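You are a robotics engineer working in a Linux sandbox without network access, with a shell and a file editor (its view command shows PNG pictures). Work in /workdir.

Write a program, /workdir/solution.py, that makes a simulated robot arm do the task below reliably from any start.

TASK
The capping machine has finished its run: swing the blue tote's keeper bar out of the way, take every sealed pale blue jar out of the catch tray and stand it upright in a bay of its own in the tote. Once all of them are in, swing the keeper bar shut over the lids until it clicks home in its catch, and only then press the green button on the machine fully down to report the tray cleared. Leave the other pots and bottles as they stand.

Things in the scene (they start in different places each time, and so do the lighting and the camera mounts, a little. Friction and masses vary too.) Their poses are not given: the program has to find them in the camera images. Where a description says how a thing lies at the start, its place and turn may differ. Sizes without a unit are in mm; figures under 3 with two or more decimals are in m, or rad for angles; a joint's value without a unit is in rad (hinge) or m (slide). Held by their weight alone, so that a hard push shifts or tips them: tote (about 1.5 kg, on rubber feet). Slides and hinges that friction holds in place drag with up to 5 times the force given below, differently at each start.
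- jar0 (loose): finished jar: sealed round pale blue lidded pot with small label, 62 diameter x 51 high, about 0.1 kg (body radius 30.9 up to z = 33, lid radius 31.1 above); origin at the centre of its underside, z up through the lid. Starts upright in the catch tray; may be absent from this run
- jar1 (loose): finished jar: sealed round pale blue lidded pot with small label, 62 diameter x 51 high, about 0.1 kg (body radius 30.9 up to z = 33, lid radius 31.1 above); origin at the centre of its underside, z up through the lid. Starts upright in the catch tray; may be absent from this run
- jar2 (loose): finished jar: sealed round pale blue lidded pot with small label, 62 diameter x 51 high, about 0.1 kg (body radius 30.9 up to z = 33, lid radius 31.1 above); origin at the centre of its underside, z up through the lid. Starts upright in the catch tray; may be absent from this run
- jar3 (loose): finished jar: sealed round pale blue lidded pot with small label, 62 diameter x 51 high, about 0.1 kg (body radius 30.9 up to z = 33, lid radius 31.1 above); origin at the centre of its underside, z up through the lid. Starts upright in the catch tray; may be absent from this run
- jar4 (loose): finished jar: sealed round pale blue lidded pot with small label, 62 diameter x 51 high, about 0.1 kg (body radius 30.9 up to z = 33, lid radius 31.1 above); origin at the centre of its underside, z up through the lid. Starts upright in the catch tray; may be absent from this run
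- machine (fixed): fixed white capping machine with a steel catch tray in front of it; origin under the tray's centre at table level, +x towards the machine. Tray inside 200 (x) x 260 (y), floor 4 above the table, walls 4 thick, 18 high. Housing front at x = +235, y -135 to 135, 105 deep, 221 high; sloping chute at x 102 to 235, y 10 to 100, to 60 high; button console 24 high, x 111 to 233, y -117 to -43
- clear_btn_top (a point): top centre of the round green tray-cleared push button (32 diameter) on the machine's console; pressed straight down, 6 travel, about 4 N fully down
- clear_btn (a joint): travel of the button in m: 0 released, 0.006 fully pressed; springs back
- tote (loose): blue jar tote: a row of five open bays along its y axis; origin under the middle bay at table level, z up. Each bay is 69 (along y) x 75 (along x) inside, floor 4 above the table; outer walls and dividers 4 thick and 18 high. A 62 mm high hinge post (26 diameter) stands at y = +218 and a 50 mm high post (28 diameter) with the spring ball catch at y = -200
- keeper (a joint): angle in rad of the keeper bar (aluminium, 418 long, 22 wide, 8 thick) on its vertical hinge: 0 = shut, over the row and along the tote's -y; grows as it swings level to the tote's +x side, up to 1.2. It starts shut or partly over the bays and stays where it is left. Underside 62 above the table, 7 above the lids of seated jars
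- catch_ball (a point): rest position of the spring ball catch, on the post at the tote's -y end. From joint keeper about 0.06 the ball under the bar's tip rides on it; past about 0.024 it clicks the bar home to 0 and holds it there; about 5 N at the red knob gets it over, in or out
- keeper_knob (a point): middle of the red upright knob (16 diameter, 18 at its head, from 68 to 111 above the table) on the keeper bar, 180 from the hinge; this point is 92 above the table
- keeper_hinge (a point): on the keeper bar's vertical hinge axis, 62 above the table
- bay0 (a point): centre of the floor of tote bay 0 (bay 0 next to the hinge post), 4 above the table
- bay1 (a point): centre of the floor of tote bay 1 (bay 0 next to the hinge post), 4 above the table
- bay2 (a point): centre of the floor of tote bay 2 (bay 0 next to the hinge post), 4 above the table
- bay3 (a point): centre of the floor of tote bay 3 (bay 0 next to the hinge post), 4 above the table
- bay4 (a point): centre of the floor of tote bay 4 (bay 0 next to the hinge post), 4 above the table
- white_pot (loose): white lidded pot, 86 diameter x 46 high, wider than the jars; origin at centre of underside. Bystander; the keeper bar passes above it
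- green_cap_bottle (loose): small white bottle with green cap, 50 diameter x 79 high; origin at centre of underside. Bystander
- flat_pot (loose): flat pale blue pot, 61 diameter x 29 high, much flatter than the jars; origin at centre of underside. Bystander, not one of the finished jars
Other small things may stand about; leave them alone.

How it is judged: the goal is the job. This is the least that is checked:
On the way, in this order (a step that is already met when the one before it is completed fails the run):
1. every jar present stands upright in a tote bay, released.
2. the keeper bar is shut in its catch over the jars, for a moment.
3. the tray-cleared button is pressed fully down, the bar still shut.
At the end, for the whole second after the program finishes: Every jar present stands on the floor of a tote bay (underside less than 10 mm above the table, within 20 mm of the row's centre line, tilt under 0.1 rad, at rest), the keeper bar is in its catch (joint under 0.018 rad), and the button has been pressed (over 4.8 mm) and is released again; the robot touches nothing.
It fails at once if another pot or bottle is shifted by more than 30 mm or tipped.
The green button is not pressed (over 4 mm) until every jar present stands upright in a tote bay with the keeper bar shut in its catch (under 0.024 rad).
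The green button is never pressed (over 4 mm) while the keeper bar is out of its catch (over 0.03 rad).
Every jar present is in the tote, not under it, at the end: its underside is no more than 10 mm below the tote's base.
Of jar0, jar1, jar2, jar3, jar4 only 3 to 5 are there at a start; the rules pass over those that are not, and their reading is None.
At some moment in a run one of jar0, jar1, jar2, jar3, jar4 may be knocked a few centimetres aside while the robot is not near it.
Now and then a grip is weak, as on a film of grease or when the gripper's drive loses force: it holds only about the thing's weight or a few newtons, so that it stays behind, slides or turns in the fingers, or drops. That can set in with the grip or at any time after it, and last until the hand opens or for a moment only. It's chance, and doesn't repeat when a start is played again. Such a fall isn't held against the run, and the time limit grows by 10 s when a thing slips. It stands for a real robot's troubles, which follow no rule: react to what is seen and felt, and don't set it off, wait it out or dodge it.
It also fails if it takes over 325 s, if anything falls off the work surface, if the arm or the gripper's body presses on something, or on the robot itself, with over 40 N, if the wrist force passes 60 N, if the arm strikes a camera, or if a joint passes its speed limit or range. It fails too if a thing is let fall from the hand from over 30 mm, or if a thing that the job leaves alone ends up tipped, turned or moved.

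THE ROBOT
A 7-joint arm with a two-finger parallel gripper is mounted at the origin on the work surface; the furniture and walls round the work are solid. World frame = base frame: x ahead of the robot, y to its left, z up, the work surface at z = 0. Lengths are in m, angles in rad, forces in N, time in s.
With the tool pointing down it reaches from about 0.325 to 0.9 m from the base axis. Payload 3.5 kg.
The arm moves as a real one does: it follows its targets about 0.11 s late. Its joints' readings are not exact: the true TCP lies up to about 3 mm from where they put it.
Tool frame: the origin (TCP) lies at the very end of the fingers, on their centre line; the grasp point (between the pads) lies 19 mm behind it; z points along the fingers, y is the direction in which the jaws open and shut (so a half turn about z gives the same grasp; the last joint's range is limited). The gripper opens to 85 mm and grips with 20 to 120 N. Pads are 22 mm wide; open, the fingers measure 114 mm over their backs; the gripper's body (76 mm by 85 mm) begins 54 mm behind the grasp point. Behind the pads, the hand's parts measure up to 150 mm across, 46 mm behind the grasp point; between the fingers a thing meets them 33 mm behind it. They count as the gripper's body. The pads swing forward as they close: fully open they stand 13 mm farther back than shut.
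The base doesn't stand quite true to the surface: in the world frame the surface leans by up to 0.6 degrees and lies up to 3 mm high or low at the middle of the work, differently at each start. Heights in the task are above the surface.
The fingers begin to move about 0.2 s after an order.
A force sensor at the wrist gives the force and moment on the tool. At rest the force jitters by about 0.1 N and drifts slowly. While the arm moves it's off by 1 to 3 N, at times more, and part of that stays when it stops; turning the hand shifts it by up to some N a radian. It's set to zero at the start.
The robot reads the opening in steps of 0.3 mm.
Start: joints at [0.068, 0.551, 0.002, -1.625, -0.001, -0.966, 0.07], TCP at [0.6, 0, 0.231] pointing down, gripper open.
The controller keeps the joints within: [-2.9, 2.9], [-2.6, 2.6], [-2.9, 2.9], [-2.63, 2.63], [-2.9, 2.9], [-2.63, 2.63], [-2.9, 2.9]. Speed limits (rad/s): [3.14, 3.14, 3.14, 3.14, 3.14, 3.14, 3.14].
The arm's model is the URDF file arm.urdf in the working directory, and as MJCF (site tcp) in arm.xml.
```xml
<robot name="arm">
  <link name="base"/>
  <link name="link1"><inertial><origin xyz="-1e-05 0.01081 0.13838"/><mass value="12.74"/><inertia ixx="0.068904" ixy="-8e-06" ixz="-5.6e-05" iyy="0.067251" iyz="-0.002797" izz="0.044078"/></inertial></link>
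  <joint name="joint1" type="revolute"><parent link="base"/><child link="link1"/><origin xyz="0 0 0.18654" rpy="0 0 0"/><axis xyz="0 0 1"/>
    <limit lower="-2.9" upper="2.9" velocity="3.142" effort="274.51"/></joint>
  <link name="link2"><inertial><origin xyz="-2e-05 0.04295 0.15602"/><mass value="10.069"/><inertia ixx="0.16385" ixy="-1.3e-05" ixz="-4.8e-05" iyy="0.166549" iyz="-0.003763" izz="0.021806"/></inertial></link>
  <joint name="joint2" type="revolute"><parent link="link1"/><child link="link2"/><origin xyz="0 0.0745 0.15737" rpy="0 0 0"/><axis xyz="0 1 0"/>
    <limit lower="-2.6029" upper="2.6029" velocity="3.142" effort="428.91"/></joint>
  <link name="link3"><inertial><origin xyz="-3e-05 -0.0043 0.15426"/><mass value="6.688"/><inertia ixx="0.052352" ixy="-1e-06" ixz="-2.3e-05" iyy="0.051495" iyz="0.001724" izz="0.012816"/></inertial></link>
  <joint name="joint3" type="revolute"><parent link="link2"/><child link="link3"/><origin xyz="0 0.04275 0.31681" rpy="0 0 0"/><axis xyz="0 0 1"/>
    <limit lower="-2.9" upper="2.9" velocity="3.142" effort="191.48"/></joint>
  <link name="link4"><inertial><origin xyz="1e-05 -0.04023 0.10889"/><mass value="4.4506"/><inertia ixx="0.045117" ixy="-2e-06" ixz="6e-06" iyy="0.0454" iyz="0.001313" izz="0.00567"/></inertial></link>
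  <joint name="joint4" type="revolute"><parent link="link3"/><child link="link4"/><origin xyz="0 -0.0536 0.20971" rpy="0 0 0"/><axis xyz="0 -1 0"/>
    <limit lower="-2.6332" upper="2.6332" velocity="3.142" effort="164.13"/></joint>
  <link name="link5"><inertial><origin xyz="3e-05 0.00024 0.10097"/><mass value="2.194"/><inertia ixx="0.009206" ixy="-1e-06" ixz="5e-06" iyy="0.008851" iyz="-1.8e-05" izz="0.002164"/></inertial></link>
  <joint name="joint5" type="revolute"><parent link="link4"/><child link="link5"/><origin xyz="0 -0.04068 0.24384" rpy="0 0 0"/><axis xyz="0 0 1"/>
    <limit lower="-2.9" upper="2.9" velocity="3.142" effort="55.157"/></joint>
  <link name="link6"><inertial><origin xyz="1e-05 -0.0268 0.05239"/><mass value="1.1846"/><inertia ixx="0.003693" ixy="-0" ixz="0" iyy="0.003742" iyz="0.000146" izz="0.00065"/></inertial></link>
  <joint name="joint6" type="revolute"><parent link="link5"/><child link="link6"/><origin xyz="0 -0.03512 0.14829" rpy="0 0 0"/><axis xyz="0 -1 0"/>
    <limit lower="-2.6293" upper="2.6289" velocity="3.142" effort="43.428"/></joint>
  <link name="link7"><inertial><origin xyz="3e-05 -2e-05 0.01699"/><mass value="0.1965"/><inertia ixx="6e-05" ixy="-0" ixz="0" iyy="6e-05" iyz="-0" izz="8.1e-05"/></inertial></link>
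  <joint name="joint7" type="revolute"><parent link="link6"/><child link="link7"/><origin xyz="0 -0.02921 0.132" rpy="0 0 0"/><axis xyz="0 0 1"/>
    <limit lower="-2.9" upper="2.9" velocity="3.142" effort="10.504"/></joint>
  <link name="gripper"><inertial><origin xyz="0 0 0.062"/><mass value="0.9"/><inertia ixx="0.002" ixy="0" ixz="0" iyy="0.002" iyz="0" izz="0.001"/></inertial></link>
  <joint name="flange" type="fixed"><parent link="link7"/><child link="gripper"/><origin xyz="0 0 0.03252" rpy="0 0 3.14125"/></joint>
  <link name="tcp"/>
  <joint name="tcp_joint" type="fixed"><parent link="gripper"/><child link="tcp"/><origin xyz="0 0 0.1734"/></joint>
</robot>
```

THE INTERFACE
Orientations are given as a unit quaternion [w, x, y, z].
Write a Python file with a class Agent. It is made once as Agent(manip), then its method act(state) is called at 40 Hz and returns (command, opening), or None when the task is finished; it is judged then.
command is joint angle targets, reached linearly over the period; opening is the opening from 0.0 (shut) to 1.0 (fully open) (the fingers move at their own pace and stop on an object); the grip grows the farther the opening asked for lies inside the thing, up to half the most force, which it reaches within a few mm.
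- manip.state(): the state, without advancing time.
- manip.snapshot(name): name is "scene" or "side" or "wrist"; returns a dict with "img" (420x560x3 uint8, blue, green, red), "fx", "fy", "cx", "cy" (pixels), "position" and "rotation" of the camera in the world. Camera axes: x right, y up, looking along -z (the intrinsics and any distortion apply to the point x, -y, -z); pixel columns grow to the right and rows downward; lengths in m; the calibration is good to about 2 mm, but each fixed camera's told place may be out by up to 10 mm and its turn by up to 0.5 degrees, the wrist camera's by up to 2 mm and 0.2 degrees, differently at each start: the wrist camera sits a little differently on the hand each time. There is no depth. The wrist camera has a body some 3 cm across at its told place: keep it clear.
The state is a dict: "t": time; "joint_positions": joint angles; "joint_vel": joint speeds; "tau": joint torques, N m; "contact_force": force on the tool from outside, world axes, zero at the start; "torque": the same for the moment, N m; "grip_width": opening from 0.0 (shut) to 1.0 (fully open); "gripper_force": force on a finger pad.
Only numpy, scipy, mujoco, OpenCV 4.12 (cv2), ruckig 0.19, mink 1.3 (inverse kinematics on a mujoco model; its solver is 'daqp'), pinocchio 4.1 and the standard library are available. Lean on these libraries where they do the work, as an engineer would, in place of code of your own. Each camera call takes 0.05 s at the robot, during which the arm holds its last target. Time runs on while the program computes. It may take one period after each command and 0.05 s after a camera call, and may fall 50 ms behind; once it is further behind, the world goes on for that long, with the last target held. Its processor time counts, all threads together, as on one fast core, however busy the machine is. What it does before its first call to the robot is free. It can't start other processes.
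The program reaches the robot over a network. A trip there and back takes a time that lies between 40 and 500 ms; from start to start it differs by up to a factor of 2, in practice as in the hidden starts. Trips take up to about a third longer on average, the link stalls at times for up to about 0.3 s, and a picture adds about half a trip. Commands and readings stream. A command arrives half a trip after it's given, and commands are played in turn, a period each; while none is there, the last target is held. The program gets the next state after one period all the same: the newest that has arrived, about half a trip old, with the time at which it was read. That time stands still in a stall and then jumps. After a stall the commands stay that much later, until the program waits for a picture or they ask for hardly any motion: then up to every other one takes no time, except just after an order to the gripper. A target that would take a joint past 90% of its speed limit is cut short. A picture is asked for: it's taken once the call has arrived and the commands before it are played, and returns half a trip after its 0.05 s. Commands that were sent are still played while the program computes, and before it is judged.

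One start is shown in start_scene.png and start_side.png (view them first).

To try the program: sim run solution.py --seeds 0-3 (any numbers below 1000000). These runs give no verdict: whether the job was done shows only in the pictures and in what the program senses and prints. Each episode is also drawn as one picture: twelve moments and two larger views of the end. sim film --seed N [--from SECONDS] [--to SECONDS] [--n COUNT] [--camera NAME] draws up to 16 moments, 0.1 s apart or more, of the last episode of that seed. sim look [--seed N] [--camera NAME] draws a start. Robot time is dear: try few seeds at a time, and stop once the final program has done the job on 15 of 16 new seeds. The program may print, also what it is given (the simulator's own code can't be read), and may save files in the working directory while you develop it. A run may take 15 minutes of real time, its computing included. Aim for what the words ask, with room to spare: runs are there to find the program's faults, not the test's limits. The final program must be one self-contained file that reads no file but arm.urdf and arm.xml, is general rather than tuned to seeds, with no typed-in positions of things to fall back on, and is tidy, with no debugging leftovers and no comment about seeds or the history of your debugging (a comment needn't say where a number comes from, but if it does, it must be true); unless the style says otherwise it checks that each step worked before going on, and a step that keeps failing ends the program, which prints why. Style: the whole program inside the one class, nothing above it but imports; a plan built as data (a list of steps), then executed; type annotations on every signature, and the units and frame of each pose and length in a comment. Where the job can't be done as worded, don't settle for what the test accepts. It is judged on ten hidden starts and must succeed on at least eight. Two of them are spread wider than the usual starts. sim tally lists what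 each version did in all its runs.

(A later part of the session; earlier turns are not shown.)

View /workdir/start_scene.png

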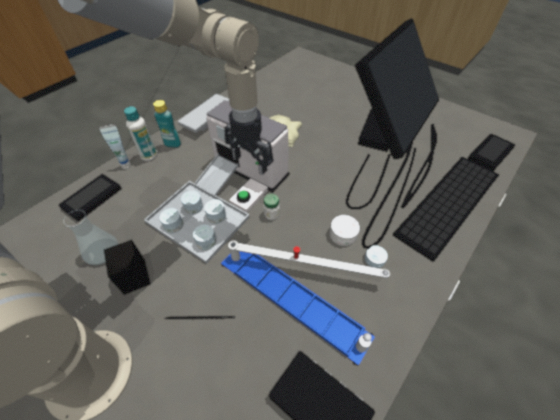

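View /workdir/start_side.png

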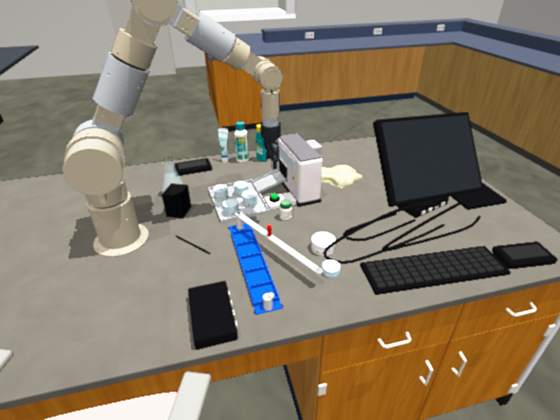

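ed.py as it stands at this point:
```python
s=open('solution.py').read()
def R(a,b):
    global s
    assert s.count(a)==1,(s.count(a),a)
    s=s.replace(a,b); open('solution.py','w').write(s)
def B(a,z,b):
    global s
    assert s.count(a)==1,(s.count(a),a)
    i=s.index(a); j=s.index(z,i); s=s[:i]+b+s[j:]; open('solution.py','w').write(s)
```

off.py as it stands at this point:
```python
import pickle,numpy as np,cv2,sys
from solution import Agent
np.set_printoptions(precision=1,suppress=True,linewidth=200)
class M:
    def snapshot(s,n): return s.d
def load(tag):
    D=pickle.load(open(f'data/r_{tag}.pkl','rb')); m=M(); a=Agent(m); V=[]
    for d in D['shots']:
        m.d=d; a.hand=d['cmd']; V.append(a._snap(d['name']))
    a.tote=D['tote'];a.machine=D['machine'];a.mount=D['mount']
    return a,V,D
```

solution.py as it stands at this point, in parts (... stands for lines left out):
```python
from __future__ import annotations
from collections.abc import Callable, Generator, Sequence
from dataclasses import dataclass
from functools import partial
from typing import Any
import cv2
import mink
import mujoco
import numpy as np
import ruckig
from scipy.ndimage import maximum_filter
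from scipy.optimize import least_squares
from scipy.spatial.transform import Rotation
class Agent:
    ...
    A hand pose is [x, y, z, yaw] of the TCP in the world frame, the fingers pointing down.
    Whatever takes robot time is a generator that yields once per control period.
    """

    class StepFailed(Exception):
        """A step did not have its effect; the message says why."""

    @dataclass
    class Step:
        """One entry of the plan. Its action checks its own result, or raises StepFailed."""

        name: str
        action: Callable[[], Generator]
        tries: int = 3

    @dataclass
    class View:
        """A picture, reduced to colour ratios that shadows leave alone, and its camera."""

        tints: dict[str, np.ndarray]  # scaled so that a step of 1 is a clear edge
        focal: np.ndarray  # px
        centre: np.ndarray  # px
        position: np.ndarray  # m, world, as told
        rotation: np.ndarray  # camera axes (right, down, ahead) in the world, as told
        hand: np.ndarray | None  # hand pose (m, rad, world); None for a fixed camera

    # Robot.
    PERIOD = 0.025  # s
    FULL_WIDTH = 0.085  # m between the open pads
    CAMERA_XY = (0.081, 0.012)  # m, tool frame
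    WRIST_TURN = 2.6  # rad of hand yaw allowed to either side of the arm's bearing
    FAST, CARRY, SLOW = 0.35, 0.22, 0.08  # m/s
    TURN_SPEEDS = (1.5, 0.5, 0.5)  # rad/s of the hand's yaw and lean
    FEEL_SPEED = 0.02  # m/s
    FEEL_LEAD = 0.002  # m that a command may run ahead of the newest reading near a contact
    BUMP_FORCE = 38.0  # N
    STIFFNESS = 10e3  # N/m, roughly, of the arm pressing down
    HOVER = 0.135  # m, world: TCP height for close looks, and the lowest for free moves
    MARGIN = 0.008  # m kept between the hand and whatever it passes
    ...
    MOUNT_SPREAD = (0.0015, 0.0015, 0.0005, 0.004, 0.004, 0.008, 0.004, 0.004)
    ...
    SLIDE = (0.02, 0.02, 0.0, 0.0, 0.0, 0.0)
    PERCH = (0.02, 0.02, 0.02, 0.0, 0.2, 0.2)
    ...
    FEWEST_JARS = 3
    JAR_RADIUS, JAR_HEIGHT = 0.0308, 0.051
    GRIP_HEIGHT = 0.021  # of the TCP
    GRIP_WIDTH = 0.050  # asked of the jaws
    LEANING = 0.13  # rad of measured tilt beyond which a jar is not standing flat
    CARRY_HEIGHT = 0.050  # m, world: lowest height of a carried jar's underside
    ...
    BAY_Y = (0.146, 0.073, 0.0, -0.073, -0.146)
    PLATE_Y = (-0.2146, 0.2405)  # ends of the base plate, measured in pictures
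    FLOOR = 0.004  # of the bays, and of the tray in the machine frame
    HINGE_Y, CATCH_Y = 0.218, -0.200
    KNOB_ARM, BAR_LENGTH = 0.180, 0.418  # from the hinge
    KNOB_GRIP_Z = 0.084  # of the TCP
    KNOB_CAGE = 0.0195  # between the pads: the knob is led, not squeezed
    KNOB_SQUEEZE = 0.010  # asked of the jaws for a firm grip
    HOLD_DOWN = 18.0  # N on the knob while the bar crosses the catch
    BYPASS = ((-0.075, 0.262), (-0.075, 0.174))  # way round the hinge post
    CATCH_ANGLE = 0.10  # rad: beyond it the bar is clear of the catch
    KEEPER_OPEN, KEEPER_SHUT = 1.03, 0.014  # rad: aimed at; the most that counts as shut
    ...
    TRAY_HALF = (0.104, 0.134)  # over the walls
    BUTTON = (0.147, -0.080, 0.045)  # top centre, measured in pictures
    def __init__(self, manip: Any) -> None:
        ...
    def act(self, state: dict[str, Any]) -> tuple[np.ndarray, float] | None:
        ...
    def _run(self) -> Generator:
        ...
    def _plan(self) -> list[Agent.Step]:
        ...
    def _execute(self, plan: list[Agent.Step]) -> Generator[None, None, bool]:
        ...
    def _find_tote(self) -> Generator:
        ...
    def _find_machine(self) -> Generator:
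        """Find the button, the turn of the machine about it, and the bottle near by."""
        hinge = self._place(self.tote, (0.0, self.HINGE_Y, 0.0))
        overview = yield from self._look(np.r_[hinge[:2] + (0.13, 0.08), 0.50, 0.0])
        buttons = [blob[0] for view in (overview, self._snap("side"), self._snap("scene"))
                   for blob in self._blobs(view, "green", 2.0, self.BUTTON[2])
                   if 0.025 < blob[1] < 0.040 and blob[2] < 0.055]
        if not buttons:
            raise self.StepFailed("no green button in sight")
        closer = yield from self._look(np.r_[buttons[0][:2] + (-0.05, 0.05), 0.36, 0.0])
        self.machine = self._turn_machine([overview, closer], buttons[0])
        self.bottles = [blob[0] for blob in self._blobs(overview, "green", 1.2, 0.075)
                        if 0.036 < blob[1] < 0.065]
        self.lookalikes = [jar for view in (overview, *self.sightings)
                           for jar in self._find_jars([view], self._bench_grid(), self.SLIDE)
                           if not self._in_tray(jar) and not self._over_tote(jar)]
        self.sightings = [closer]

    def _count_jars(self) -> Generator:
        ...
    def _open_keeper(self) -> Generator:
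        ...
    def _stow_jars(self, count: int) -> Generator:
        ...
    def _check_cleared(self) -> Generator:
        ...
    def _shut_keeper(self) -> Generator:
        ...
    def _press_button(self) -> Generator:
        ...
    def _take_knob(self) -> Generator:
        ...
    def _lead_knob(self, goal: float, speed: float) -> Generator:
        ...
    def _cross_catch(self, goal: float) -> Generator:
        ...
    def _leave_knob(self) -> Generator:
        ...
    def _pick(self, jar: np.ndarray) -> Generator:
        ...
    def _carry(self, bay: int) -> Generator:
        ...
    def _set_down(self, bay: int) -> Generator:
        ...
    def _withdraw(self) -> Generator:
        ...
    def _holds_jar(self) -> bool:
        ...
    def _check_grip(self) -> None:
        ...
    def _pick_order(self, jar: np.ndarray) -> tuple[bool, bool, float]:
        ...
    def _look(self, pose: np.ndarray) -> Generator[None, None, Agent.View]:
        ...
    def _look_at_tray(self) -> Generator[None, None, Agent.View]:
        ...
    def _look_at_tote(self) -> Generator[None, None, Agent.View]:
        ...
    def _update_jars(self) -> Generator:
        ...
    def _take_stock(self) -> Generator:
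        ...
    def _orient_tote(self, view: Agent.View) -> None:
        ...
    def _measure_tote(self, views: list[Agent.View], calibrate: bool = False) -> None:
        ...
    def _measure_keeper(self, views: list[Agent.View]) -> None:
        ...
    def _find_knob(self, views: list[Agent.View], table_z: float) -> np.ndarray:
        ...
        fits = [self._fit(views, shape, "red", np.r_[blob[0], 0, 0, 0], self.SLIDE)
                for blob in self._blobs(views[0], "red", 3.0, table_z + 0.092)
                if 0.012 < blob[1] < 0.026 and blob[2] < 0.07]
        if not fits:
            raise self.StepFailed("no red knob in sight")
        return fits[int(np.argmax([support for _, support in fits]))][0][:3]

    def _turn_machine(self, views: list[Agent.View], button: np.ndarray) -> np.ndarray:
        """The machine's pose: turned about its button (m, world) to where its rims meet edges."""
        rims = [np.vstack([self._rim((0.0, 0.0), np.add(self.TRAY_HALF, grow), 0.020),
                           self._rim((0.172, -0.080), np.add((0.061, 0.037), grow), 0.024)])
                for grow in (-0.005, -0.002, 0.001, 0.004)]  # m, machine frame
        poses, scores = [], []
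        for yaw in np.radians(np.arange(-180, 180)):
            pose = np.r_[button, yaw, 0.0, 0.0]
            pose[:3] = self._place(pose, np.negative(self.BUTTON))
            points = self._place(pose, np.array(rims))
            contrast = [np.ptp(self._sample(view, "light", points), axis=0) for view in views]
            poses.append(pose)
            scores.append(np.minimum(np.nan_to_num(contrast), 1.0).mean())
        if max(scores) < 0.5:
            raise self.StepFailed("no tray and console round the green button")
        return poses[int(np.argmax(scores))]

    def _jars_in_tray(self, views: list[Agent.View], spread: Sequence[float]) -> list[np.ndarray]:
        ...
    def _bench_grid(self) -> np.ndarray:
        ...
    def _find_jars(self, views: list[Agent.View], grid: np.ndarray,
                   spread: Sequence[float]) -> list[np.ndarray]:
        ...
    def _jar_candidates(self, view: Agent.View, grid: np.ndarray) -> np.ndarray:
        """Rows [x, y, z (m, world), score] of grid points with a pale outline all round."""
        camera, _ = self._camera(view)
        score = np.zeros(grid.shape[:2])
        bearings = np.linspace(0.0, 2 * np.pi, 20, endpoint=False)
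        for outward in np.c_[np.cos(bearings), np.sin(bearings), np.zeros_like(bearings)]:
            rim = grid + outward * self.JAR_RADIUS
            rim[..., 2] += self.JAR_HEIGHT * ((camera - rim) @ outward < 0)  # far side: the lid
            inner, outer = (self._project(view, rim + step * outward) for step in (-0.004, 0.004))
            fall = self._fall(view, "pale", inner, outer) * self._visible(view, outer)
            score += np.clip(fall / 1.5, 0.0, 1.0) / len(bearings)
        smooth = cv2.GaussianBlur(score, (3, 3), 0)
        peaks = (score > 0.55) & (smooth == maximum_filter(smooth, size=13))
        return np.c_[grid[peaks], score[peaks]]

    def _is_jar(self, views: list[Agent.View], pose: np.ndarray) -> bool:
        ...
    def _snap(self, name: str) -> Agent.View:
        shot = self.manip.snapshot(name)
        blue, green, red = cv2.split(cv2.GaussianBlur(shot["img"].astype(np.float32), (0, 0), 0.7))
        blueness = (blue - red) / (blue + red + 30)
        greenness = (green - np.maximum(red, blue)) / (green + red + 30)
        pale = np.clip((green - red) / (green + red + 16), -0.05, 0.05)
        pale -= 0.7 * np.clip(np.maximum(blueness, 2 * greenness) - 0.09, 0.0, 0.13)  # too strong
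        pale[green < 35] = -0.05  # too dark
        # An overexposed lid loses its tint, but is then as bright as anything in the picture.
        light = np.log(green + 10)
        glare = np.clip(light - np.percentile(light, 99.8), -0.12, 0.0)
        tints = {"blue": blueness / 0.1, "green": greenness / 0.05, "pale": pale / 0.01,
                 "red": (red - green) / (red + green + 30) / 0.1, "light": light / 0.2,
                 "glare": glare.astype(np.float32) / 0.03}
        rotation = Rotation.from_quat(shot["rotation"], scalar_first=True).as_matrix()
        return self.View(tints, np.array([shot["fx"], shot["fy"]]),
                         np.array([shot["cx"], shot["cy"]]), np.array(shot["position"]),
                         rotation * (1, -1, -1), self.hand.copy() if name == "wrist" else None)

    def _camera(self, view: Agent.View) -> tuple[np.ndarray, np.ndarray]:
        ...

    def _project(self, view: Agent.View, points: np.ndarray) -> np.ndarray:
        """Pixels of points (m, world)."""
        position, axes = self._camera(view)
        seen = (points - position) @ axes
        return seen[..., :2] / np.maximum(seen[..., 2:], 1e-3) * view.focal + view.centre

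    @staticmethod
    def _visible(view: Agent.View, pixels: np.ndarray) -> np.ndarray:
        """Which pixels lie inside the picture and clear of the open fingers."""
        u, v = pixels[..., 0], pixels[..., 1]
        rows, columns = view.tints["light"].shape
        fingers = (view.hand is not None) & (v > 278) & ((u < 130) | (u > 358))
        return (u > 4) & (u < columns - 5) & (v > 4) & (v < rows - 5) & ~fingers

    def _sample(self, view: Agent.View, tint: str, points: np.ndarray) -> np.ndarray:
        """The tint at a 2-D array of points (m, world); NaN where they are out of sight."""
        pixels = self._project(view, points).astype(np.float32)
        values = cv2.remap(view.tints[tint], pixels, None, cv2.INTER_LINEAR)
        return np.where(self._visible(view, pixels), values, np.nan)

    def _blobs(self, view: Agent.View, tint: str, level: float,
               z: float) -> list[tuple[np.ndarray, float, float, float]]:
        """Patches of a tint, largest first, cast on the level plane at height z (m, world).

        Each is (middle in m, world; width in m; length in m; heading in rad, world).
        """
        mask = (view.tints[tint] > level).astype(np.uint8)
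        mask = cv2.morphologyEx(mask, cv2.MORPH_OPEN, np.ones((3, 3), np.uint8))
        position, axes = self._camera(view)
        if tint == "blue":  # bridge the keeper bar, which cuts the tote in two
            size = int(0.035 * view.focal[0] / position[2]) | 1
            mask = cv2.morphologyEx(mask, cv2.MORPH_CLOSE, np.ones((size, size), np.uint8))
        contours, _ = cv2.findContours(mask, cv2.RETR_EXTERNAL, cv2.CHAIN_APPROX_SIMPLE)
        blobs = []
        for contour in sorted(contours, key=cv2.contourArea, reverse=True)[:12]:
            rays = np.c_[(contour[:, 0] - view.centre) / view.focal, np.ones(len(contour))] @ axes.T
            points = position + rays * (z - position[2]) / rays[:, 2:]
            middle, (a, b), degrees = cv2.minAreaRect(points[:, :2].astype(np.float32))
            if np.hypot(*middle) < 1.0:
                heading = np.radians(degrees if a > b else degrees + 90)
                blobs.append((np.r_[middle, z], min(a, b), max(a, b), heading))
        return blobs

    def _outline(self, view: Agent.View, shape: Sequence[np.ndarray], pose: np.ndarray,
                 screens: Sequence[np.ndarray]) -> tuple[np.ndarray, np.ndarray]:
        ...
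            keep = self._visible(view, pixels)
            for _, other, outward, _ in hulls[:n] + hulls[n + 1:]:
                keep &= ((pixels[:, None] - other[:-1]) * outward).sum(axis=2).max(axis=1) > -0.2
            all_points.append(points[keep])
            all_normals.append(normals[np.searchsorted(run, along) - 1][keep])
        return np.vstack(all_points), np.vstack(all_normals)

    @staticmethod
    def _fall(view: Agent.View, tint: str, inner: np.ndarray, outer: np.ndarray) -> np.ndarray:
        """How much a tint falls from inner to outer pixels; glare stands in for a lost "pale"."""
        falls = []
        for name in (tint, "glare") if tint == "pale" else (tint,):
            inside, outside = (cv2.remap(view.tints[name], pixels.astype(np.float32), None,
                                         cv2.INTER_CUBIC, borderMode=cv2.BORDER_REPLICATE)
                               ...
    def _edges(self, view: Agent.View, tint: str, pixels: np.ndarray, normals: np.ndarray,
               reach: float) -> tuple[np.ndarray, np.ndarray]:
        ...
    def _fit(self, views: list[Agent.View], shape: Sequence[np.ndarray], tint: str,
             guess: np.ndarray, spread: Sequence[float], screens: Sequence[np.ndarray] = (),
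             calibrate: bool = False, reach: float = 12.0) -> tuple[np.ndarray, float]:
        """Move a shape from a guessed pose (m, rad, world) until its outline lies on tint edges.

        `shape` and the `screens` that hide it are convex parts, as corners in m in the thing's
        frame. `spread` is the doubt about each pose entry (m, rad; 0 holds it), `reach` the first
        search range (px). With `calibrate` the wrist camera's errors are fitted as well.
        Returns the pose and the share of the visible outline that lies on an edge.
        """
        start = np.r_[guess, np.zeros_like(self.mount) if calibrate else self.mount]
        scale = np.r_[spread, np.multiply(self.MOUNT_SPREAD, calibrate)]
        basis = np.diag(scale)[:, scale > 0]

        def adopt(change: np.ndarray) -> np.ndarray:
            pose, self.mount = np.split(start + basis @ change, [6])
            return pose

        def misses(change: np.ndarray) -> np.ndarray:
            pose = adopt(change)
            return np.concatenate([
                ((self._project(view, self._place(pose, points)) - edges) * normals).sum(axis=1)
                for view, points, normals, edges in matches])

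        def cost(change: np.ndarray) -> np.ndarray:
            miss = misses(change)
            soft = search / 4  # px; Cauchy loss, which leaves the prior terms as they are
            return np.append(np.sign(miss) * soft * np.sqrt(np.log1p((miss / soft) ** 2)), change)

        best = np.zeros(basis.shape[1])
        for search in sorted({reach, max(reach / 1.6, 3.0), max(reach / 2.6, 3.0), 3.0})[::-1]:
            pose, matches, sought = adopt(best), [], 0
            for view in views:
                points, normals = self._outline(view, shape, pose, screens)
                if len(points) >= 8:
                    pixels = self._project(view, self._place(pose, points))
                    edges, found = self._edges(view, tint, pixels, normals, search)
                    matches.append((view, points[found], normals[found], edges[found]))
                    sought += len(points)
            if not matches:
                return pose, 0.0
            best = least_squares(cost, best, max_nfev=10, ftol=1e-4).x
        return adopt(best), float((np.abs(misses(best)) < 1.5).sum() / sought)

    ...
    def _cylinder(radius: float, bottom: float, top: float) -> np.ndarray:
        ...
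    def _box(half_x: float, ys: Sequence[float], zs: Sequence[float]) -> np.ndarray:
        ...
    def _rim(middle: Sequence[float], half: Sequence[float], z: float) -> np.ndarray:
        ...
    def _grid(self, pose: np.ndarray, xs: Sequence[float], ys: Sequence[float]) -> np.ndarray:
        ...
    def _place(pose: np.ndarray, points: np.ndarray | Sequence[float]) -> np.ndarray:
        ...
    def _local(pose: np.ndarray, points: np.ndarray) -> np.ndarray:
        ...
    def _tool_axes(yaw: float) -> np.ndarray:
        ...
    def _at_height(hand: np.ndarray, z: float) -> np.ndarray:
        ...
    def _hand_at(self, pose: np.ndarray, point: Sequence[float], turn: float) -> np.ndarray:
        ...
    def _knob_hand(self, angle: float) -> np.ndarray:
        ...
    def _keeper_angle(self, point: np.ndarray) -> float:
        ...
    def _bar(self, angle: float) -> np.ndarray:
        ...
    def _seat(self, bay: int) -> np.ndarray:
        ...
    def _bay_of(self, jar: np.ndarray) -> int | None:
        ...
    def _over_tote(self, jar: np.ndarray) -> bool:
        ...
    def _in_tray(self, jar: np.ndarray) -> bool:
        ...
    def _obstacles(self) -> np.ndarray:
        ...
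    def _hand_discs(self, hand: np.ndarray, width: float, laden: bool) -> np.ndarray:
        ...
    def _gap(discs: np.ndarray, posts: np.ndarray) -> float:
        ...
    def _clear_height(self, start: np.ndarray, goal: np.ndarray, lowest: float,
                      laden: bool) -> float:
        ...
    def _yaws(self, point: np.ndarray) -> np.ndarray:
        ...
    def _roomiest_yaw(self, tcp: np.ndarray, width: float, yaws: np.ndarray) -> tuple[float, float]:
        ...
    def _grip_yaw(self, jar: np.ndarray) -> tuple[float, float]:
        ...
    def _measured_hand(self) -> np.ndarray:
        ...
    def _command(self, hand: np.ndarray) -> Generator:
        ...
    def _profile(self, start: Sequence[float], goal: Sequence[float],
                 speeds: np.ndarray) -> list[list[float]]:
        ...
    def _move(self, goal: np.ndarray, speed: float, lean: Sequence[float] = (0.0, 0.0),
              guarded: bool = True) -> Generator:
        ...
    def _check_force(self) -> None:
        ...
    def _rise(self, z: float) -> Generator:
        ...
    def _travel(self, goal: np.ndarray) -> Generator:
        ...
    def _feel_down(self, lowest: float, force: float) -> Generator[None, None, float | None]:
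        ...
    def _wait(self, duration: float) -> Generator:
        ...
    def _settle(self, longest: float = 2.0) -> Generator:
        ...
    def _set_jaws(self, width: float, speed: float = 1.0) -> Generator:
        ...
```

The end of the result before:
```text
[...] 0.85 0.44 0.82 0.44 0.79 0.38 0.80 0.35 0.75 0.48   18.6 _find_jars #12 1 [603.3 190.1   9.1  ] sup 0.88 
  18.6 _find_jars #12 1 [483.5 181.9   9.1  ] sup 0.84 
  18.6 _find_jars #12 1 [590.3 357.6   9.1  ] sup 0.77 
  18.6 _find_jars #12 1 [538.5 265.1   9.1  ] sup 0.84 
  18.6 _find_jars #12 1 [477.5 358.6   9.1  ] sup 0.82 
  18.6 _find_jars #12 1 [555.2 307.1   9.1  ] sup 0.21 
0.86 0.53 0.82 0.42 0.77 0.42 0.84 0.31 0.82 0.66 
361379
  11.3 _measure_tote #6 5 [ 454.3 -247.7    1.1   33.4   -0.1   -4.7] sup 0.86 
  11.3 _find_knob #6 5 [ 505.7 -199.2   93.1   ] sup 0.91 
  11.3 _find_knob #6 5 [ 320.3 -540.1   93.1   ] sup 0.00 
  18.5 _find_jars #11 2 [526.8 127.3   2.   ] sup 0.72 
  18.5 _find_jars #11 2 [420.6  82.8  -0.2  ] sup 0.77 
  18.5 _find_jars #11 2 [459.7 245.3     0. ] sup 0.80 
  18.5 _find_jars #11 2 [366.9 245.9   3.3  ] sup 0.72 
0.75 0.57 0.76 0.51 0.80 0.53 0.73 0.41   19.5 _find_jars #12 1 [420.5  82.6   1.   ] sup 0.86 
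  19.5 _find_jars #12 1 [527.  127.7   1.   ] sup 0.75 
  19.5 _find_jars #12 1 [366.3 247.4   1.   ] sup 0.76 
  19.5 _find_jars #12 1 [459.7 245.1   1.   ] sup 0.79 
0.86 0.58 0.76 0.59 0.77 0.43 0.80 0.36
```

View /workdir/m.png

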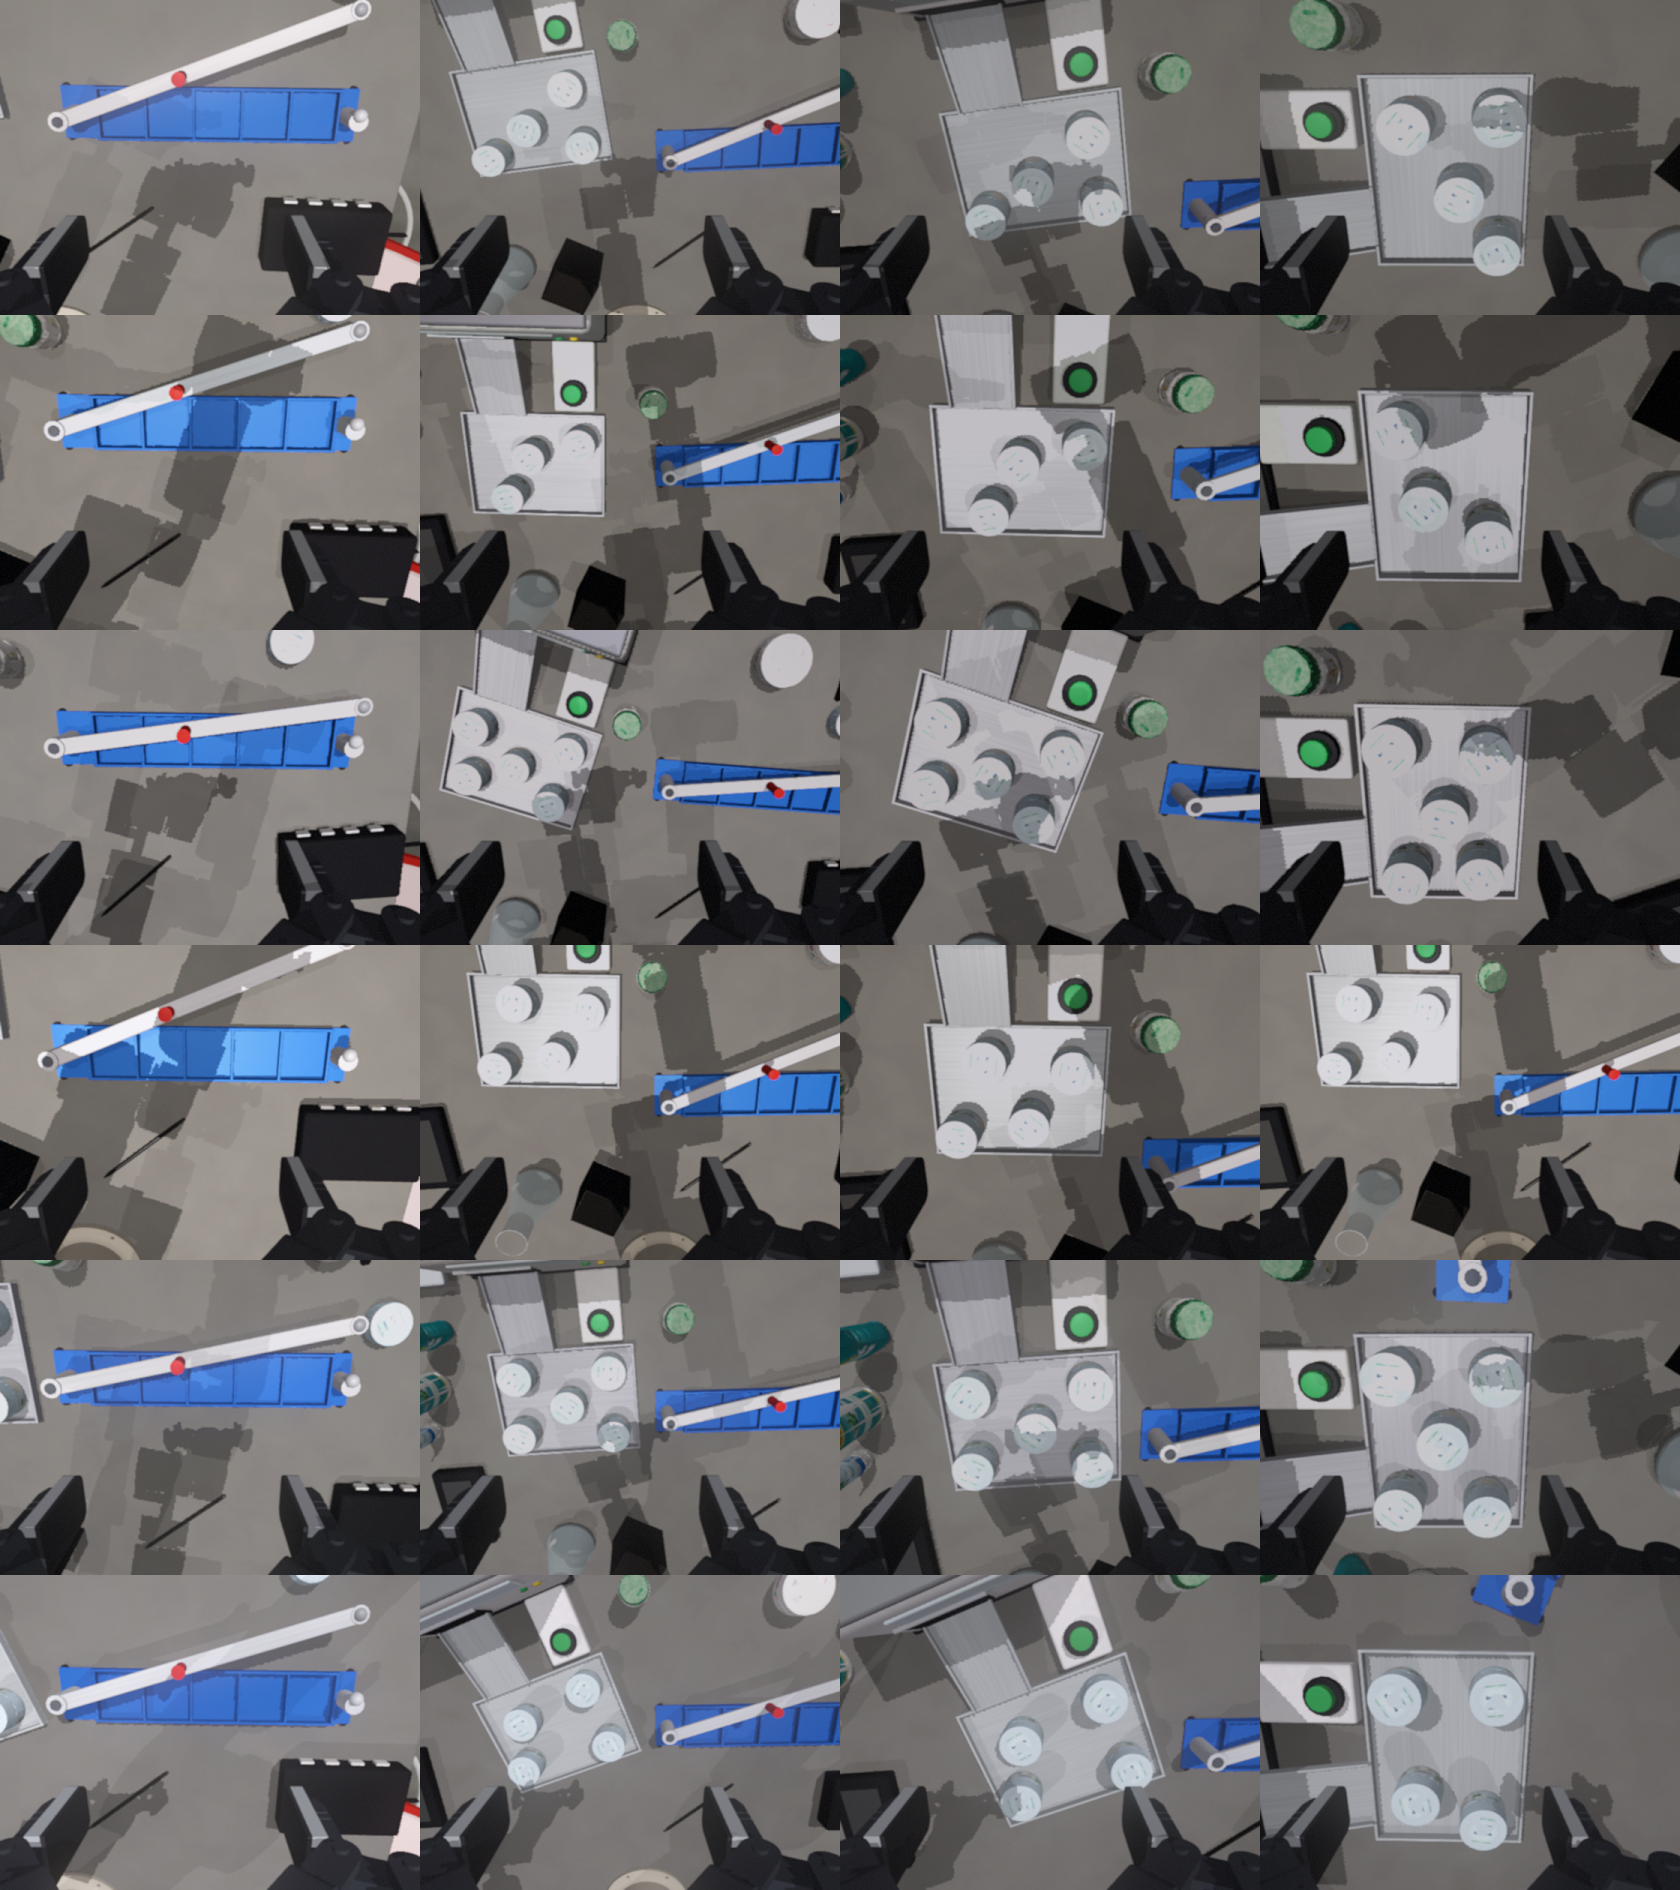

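```bash
cd /workdir; python3 - <<'E'
from ed import *
B("        light = np.log(green + 10)","        rotation = Rotation.from_quat",'''        glare = np.clip(green / np.percentile(green, 99.8) - 1.0, -0.3, 0.0).astype(np.float32)
        redness = (red - green) / (red + green + 30)
        tints = {"blue": blueness / 0.1, "green": greenness / 0.05, "red": redness / 0.1,
                 "pale": pale / 0.01, "glare": glare / 0.03, "light": np.log(green + 10) / 0.2}
''')
B("    @staticmethod\n    def _fall(","    def _fit(",'''    def _match(self, view: Agent.View, shape: Sequence[np.ndarray], tint: str, pose: np.ndarray,
               screens: Sequence[np.ndarray], reach: float) -> list[Agent.Match]:
        """Pair outline points with the steepest fall of a tint within `reach` (px) of them.

        Where a pale thing is overexposed, the glare of its top face stands in for its tint.
        """
        layers = [(shape, tint)]
        if tint == "pale":
            layers.append(([part[part[:, 2] == part[:, 2].max()] for part in shape], "glare"))
        matches = []
        for parts, name in layers:
            points, normals = self._outline(view, parts, pose, screens)
            if len(points) < 8:
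                continue
            pixels, outward = self._project(view, self._place(pose, points))[:, None], normals[:, None]
            lines = pixels + outward * np.arange(-reach, reach + 0.1, 0.25)[:, None]
            fall = (self._read(view, name, lines - 1.5 * outward)
                    - self._read(view, name, lines + 1.5 * outward))
            expected = np.ones(len(points))
            if tint == "pale":
                inside, outside = (self._glaring(view, pixels + step * outward)[:, 0]
                                   for step in (-3.0, 3.0))
                hidden = outside & (fall[:, fall.shape[1] // 2] < 1.0)
                expected = 1.0 - inside if name == "pale" else inside * np.where(hidden, 0.3, 1.0)
            found = (fall.max(axis=1) > 1.0) & (expected == 1.0)
            edges = lines[np.arange(len(lines)), fall.argmax(axis=1)]
            matches.append(self.Match(view, points[found], normals[found], edges[found],
                                      expected.sum()))
        return matches

''')
R('''    # Robot.
''','''    @dataclass
    class Match:
        """Points of a thing's outline and the edges found for them in one view."""

        view: Agent.View
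        points: np.ndarray  # m, the thing's frame
        normals: np.ndarray  # outward, in the image
        edges: np.ndarray  # px
        expected: float  # how many edges there should have been

    # Robot.
''')
R("""                ((self._project(view, self._place(pose, points)) - edges) * normals).sum(axis=1)
                for view, points, normals, edges in matches])""","""                ((self._project(m.view, self._place(pose, m.points)) - m.edges) * m.normals).sum(1)
                for m in matches])""")
B("            pose, matches, sought = adopt","    # ------",'''            pose = adopt(best)
            matches = [match for view in views
                       for match in self._match(view, shape, tint, pose, screens, search)]
            expected = sum(match.expected for match in matches)
            if expected < 8:
                return pose, 0.0
            best = least_squares(cost, best, max_nfev=10, ftol=1e-4).x
        return adopt(best), float((np.abs(misses(best)) < 1.5).sum() / expected)

''')
B('''        pixels = self._project(view, points).astype(np.float32)
        values = cv2.remap''',"    def _blobs(",'''        pixels = self._project(view, points)
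        return np.where(self._visible(view, pixels), self._read(view, tint, pixels), np.nan)

    @staticmethod
    def _read(view: Agent.View, tint: str, pixels: np.ndarray) -> np.ndarray:
        """The tint at a 2-D array of pixels."""
        return cv2.remap(view.tints[tint], pixels.astype(np.float32), None, cv2.INTER_CUBIC,
                         borderMode=cv2.BORDER_REPLICATE)

    def _glaring(self, view: Agent.View, pixels: np.ndarray) -> np.ndarray:
        """Which of a 2-D array of pixels are about as bright as the picture gets."""
        return self._read(view, "glare", pixels) > -1.5

''')
B('''            fall = self._fall(view, "pale"''',"        smooth = ",'''            pale, glare = (self._read(view, tint, inner) - self._read(view, tint, outer)
                           for tint in ("pale", "glare"))
            fall = np.where(self._glaring(view, inner), np.maximum(glare, 0.5) * far, pale)
            score += np.clip(fall / 1.5, 0.0, 1.0) * self._visible(view, outer) / len(bearings)
''')
R("""            rim[..., 2] += self.JAR_HEIGHT * ((camera - rim) @ outward < 0)  # far side: the lid
""","""            far = (camera - rim) @ outward < 0.02  # there the outline is the lid's rim
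            rim[..., 2] += self.JAR_HEIGHT * far
""")
B("        buttons = [blob[0] for view in","        self.bottles =",'''        button = self._find_button([overview, self._snap("side"), self._snap("scene")])
        closer = yield from self._look(np.r_[button[:2] + (-0.03, 0.04), 0.36, 0.0])
        self.machine = self._turn_machine([overview, closer], self._find_button([closer]))
''')
R("""        self.bottles = [blob[0] for blob in self._blobs(overview, "green", 1.2, 0.075)
                        if 0.036 < blob[1] < 0.065]""","""        self.bottles = [blob[0] for view in (overview, closer)
                        for blob in self._blobs(view, "green", 1.2, 0.075) if 0.036 < blob[1] < 0.065]""")
R("hinge[:2] + (0.13, 0.08), 0.50","hinge[:2] + (0.17, 0.10), 0.50")
R("    def _turn_machine(",'''    def _find_button(self, views: list[Agent.View]) -> np.ndarray:
        """The top of the button (m, world), by the first view with a green patch of its size."""
        for view in views:
            for middle, width, length, _ in self._blobs(view, "green", 2.0, self.BUTTON[2]):
                greenness = self._sample(view, "green", middle[None, None])  # the cap is paler
                if 0.025 < width < 0.040 and length < 0.055 and greenness > 2.8:
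                    return middle
        raise self.StepFailed("no green button in sight")

    def _turn_machine(''')
E
cat > t3.py <<'E'
from off import *
import glob
for f in sorted(glob.glob('data/r_*.pkl')):
    tag=f[7:13]; a,V,D=load(tag)
    g=[(round(b[1]*1e3),round(b[2]*1e3),round(a._sample(V[i],'green',b[0][None,None]).item(),1)) for i in (7,10) for b in a._blobs(V[i],'green',2.,.045) if b[1]>.015]
    a.machine=a._turn_machine([V[7],V[10]],a._find_button([V[10]]))
    k=11 if abs(V[11].hand[3])>.5 else 12
    print(tag,g)
    for S in ([10,k],[k]) if tag!='341847' else ([10,7],[10]):
        W=[V[i] for i in S]; grid=a._grid(a.machine, (-0.11, 0.11), (-0.14, 0.14)); out=[];seen=[]
        C=np.vstack([a._jar_candidates(v,grid) for v in W])
        for c in C[np.argsort(-C[:,3])]:
            if any(np.linalg.norm(c[:2]-q[:2])<.04 for q in seen): continue
            p,s=a._fit(W,a.jar_shape,'pale',np.r_[c[:3],0,0,0],(.02,.02,.005*(len(S)>1),0,0,0))
            if s>.5:
                seen.append(p); q,_=a._fit(W,a.jar_shape,'pale',p,a.PERCH)
                pot=a._fit(W,[a._cylinder(.0303,0,.029)],'pale',p-[0,0,.004,0,0,0],a.SLIDE)[1]
                out.append('[c%.2f s%.2f pot%.2f z%.0f dz%.0f t%.2f]'%(c[3],s,pot,p[2]*1e3,(q-p)[2]*1e3,np.hypot(*q[4:])))
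            else: out.append('x%.2f'%s)
        if len(S)>1: a.machine[2]=np.median([p[2] for p in seen])-.004
        print('  ',*out)
    if tag=='354741':
        for j in a._find_jars(V[13:18],a._bench_grid(),a.PERCH): print(j*1e3)
E
python3 t3.py
```

```text
225520 [(33, 34, 5.0), (33, 33, 4.8), (21, 47, 1.6)]
   [c1.00 s0.94 pot0.55 z6 dz-1 t0.02] [c1.00 s0.93 pot0.60 z8 dz0 t0.02] [c0.87 s0.83 pot0.50 z7 dz-0 t0.02]
   [c1.00 s1.00 pot0.46 z7 dz-5 t0.04] [c0.98 s0.89 pot0.60 z7 dz1 t0.03] [c0.71 s0.86 pot0.54 z7 dz0 t0.05]
233146 [(33, 33, 4.8), (33, 33, 5.6), (24, 49, 1.6)]
   [c0.99 s0.71 pot0.64 z4 dz-0 t0.01] [c0.97 s0.82 pot0.64 z1 dz-1 t0.02] [c0.96 s0.83 pot0.69 z3 dz2 t0.03]
   [c0.99 s0.78 pot0.58 z3 dz-12 t0.02] [c0.84 s0.88 pot0.73 z3 dz-8 t0.03] [c0.80 s0.68 pot0.60 z3 dz6 t0.10]
318247 [(32, 34, 5.1), (32, 33, 5.9), (25, 50, 0.8)]
   [c0.94 s0.84 pot0.62 z2 dz-0 t0.03] [c0.93 s0.74 pot0.64 z3 dz-1 t0.03] [c0.90 s0.75 pot0.37 z4 dz-0 t0.01] [c0.82 s0.75 pot0.51 z4 dz1 t0.02]
   [c0.87 s0.78 pot0.42 z4 dz-41 t0.74] [c0.85 s0.74 pot0.45 z4 dz-10 t0.02] [c0.82 s0.82 pot0.51 z4 dz2 t0.04] [c0.81 s0.83 pot0.49 z4 dz-10 t0.02]
338738 [(32, 34, 5.6), (32, 33, 4.8), (28, 49, 1.0)]
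   [c1.00 s0.94 pot0.44 z7 dz0 t0.00] [c1.00 s0.84 pot0.43 z9 dz0 t0.03] [c1.00 s0.95 pot0.45 z7 dz-0 t0.01] x0.50 x0.47
   [c1.00 s0.97 pot0.31 z7 dz-6 t0.01] [c1.00 s0.99 pot0.54 z7 dz-5 t0.01] [c0.94 s0.78 pot0.41 z7 dz-7 t0.05] [c0.77 s0.81 pot0.29 z7 dz-1 t0.02]
340062 [(34, 34, 5.2), (33, 34, 5.5), (22, 48, 1.6)]
   [c1.00 s0.98 pot0.54 z5 dz0 t0.02] [c1.00 s0.93 pot0.58 z4 dz0 t0.03] [c1.00 s0.75 pot0.57 z6 dz-1 t0.02] [c1.00 s0.94 pot0.45 z5 dz0 t0.01]
   [c1.00 s1.00 pot0.43 z5 dz1 t0.01] [c1.00 s0.96 pot0.50 z5 dz-3 t0.01] [c1.00 s0.88 pot0.52 z5 dz-8 t0.02] [c0.92 s0.75 pot0.64 z5 dz-12 t0.02]
341847 [(19, 32, 4.2), (31, 32, 5.1), (21, 48, 1.7)]
   [c0.98 s0.87 pot0.75 z0 dz-3 t0.02] [c0.96 s0.75 pot0.64 z0 dz-3 t0.02] [c0.90 s0.82 pot0.46 z-4 dz-1 t0.03] [c0.83 s0.79 pot0.59 z-4 dz-1 t0.02] x0.30
   [c0.96 s0.89 pot0.76 z-2 dz-9 t0.03] [c0.87 s0.85 pot0.62 z-2 dz-13 t0.06] [c0.85 s0.81 pot0.60 z-2 dz-13 t0.02] x0.38 [c0.59 s0.78 pot0.61 z-2 dz-18 t0.03]
354741 [(33, 34, 5.4), (33, 33, 5.4), (23, 48, 1.1)]
   [c1.00 s0.83 pot0.62 z6 dz0 t0.04] [c0.95 s0.63 pot0.65 z13 dz0 t0.02] [c0.85 s0.73 pot0.74 z7 dz-0 t0.01] [c0.82 s0.75 pot0.60 z10 dz0 t0.01] [c0.81 s0.65 pot0.56 z8 dz1 t0.01]
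   [c0.85 s0.70 pot0.78 z8 dz-10 t0.01] [c0.82 s0.85 pot0.82 z8 dz2 t0.01] [c0.81 s0.57 pot0.57 z8 dz-2 t0.06] [c0.79 s0.65 pot0.65 z8 dz-12 t0.01] [c0.78 s0.61 pot0.57 z8 dz-11 t0.03]
[570.8 241.9   3.8   0.   -0.7   2.9]
[644.1 306.    3.6   0.   19.2  -9.8]
[ 497.7  178.8   16.6    0.    21.9 -143.7]
[599.5 140.5   5.4   0.    5.8   9.2]
[552.2 331.1   2.7   0.   -2.6  -3.9]
[ 666.  -371.7  -15.6    0.  -387.5  111.6]
361379 [(31, 33, 4.6), (31, 31, 4.1)]
   [c1.00 s0.91 pot0.54 z4 dz0 t0.01] [c0.98 s0.94 pot0.61 z4 dz-0 t0.01] [c0.96 s0.93 pot0.60 z2 dz0 t0.02] [c0.88 s0.85 pot0.37 z4 dz-0 t0.01]
   [c0.99 s0.97 pot0.61 z4 dz-6 t0.02] [c0.98 s0.94 pot0.62 z4 dz-8 t0.02] [c0.87 s0.86 pot0.47 z4 dz-3 t0.01] [c0.83 s0.90 pot0.53 z4 dz-3 t0.03]
380079 [(32, 33, 4.6), (32, 33, 4.3), (22, 48, 2.0)]
   [c1.00 s0.99 pot0.45 z-0 dz-0 t0.02] [c1.00 s0.94 pot0.50 z2 dz1 t0.02] [c1.00 s0.98 pot0.57 z3 dz-0 t0.02] [c1.00 s0.90 pot0.44 z4 dz0 t0.03]
   [c1.00 s0.96 pot0.38 z2 dz-6 t0.04] [c1.00 s0.90 pot0.44 z2 dz2 t0.04] [c1.00 s0.91 pot0.44 z2 dz0 t0.03] [c0.85 s1.00 pot0.54 z2 dz-2 t0.03]
411245 [(31, 33, 4.2), (31, 32, 4.4), (21, 47, 2.0)]
   [c1.00 s0.77 pot0.42 z3 dz-0 t0.06] [c1.00 s0.84 pot0.54 z4 dz-1 t0.01] [c0.98 s0.89 pot0.63 z3 dz0 t0.02] [c0.84 s0.85 pot0.52 z3 dz-0 t0.03]
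   [c1.00 s0.98 pot0.56 z3 dz-5 t0.02] [c0.98 s0.97 pot0.74 z3 dz-7 t0.02] [c0.81 s0.74 pot0.58 z3 dz-9 t0.03] [c0.80 s0.67 pot0.48 z3 dz-12 t0.06]
503903 [(32, 32, 4.3), (32, 32, 4.1), (20, 46, 1.3)]
   [c1.00 s0.85 pot0.68 z5 dz-0 t0.01] [c1.00 s0.96 pot0.52 z5 dz0 t0.01] [c1.00 s0.94 pot0.53 z5 dz0 t0.02]
   [c1.00 s0.99 pot0.55 z5 dz-6 t0.01] [c1.00 s0.90 pot0.44 z5 dz2 t0.05] [c0.94 s0.84 pot0.76 z5 dz-7 t0.00]
522881 [(32, 32, 3.9), (32, 32, 4.1), (20, 46, 1.8)]
   [c1.00 s0.82 pot0.54 z9 dz-0 t0.02] [c1.00 s0.89 pot0.55 z9 dz0 t0.02] [c1.00 s0.87 pot0.59 z10 dz0 t0.02] [c1.00 s0.87 pot0.58 z9 dz-0 t0.01] [c0.96 s0.91 pot0.63 z8 dz-0 t0.03]
   [c1.00 s0.89 pot0.52 z9 dz-7 t0.03] [c1.00 s0.88 pot0.69 z9 dz-8 t0.01] [c0.92 s0.79 pot0.63 z9 dz-8 t0.02] [c0.88 s0.98 pot0.82 z9 dz-6 t0.02] [c0.85 s0.93 pot0.49 z9 dz-6 t0.02]
574630 [(34, 34, 5.1), (31, 32, 4.7), (24, 49, 1.4)]
   [c1.00 s0.94 pot0.47 z5 dz-1 t0.03] [c1.00 s0.93 pot0.57 z3 dz0 t0.02] [c1.00 s0.94 pot0.74 z4 dz-0 t0.02] [c1.00 s0.91 pot0.48 z3 dz-0 t0.01] [c0.97 s0.91 pot0.60 z3 dz-0 t0.03]
   [c1.00 s0.99 pot0.69 z3 dz-6 t0.02] [c1.00 s0.93 pot0.49 z3 dz-4 t0.01] [c0.99 s1.00 pot0.41 z3 dz-2 t0.04] [c0.83 s0.92 pot0.66 z3 dz-6 t0.03] [c0.66 s0.90 pot0.66 z3 dz-6 t0.03]
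662397 [(33, 34, 5.4), (33, 33, 5.2), (23, 49, 1.4)]
   [c1.00 s0.84 pot0.56 z12 dz0 t0.02] [c1.00 s0.94 pot0.67 z7 dz-0 t0.01] [c1.00 s0.82 pot0.68 z8 dz0 t0.02] [c1.00 s0.81 pot0.59 z6 dz-0 t0.01] [c0.99 s0.97 pot0.51 z7 dz-1 t0.03]
   [c1.00 s1.00 pot0.74 z7 dz-6 t0.02] [c0.94 s0.73 pot0.69 z7 dz-8 t0.02] [c0.92 s1.00 pot0.36 z7 dz-4 t0.02] [c0.73 s0.87 pot0.66 z7 dz-9 t0.02] [c0.60 s0.79 pot0.71 z7 dz-7 t0.02]
662403 [(30, 31, 4.1), (31, 31, 4.0), (17, 45, 1.3)]
   [c1.00 s0.98 pot0.45 z7 dz0 t0.01] [c1.00 s0.94 pot0.52 z5 dz0 t0.02] [c0.99 s0.93 pot0.43 z5 dz0 t0.01] [c0.99 s0.91 pot0.45 z4 dz0 t0.02]
   [c0.99 s0.98 pot0.39 z5 dz2 t0.01] [c0.99 s0.95 pot0.51 z5 dz2 t0.04] [c0.98 s0.98 pot0.40 z5 dz2 t0.02] [c0.95 s0.88 pot0.43 z5 dz-1 t0.02]
```

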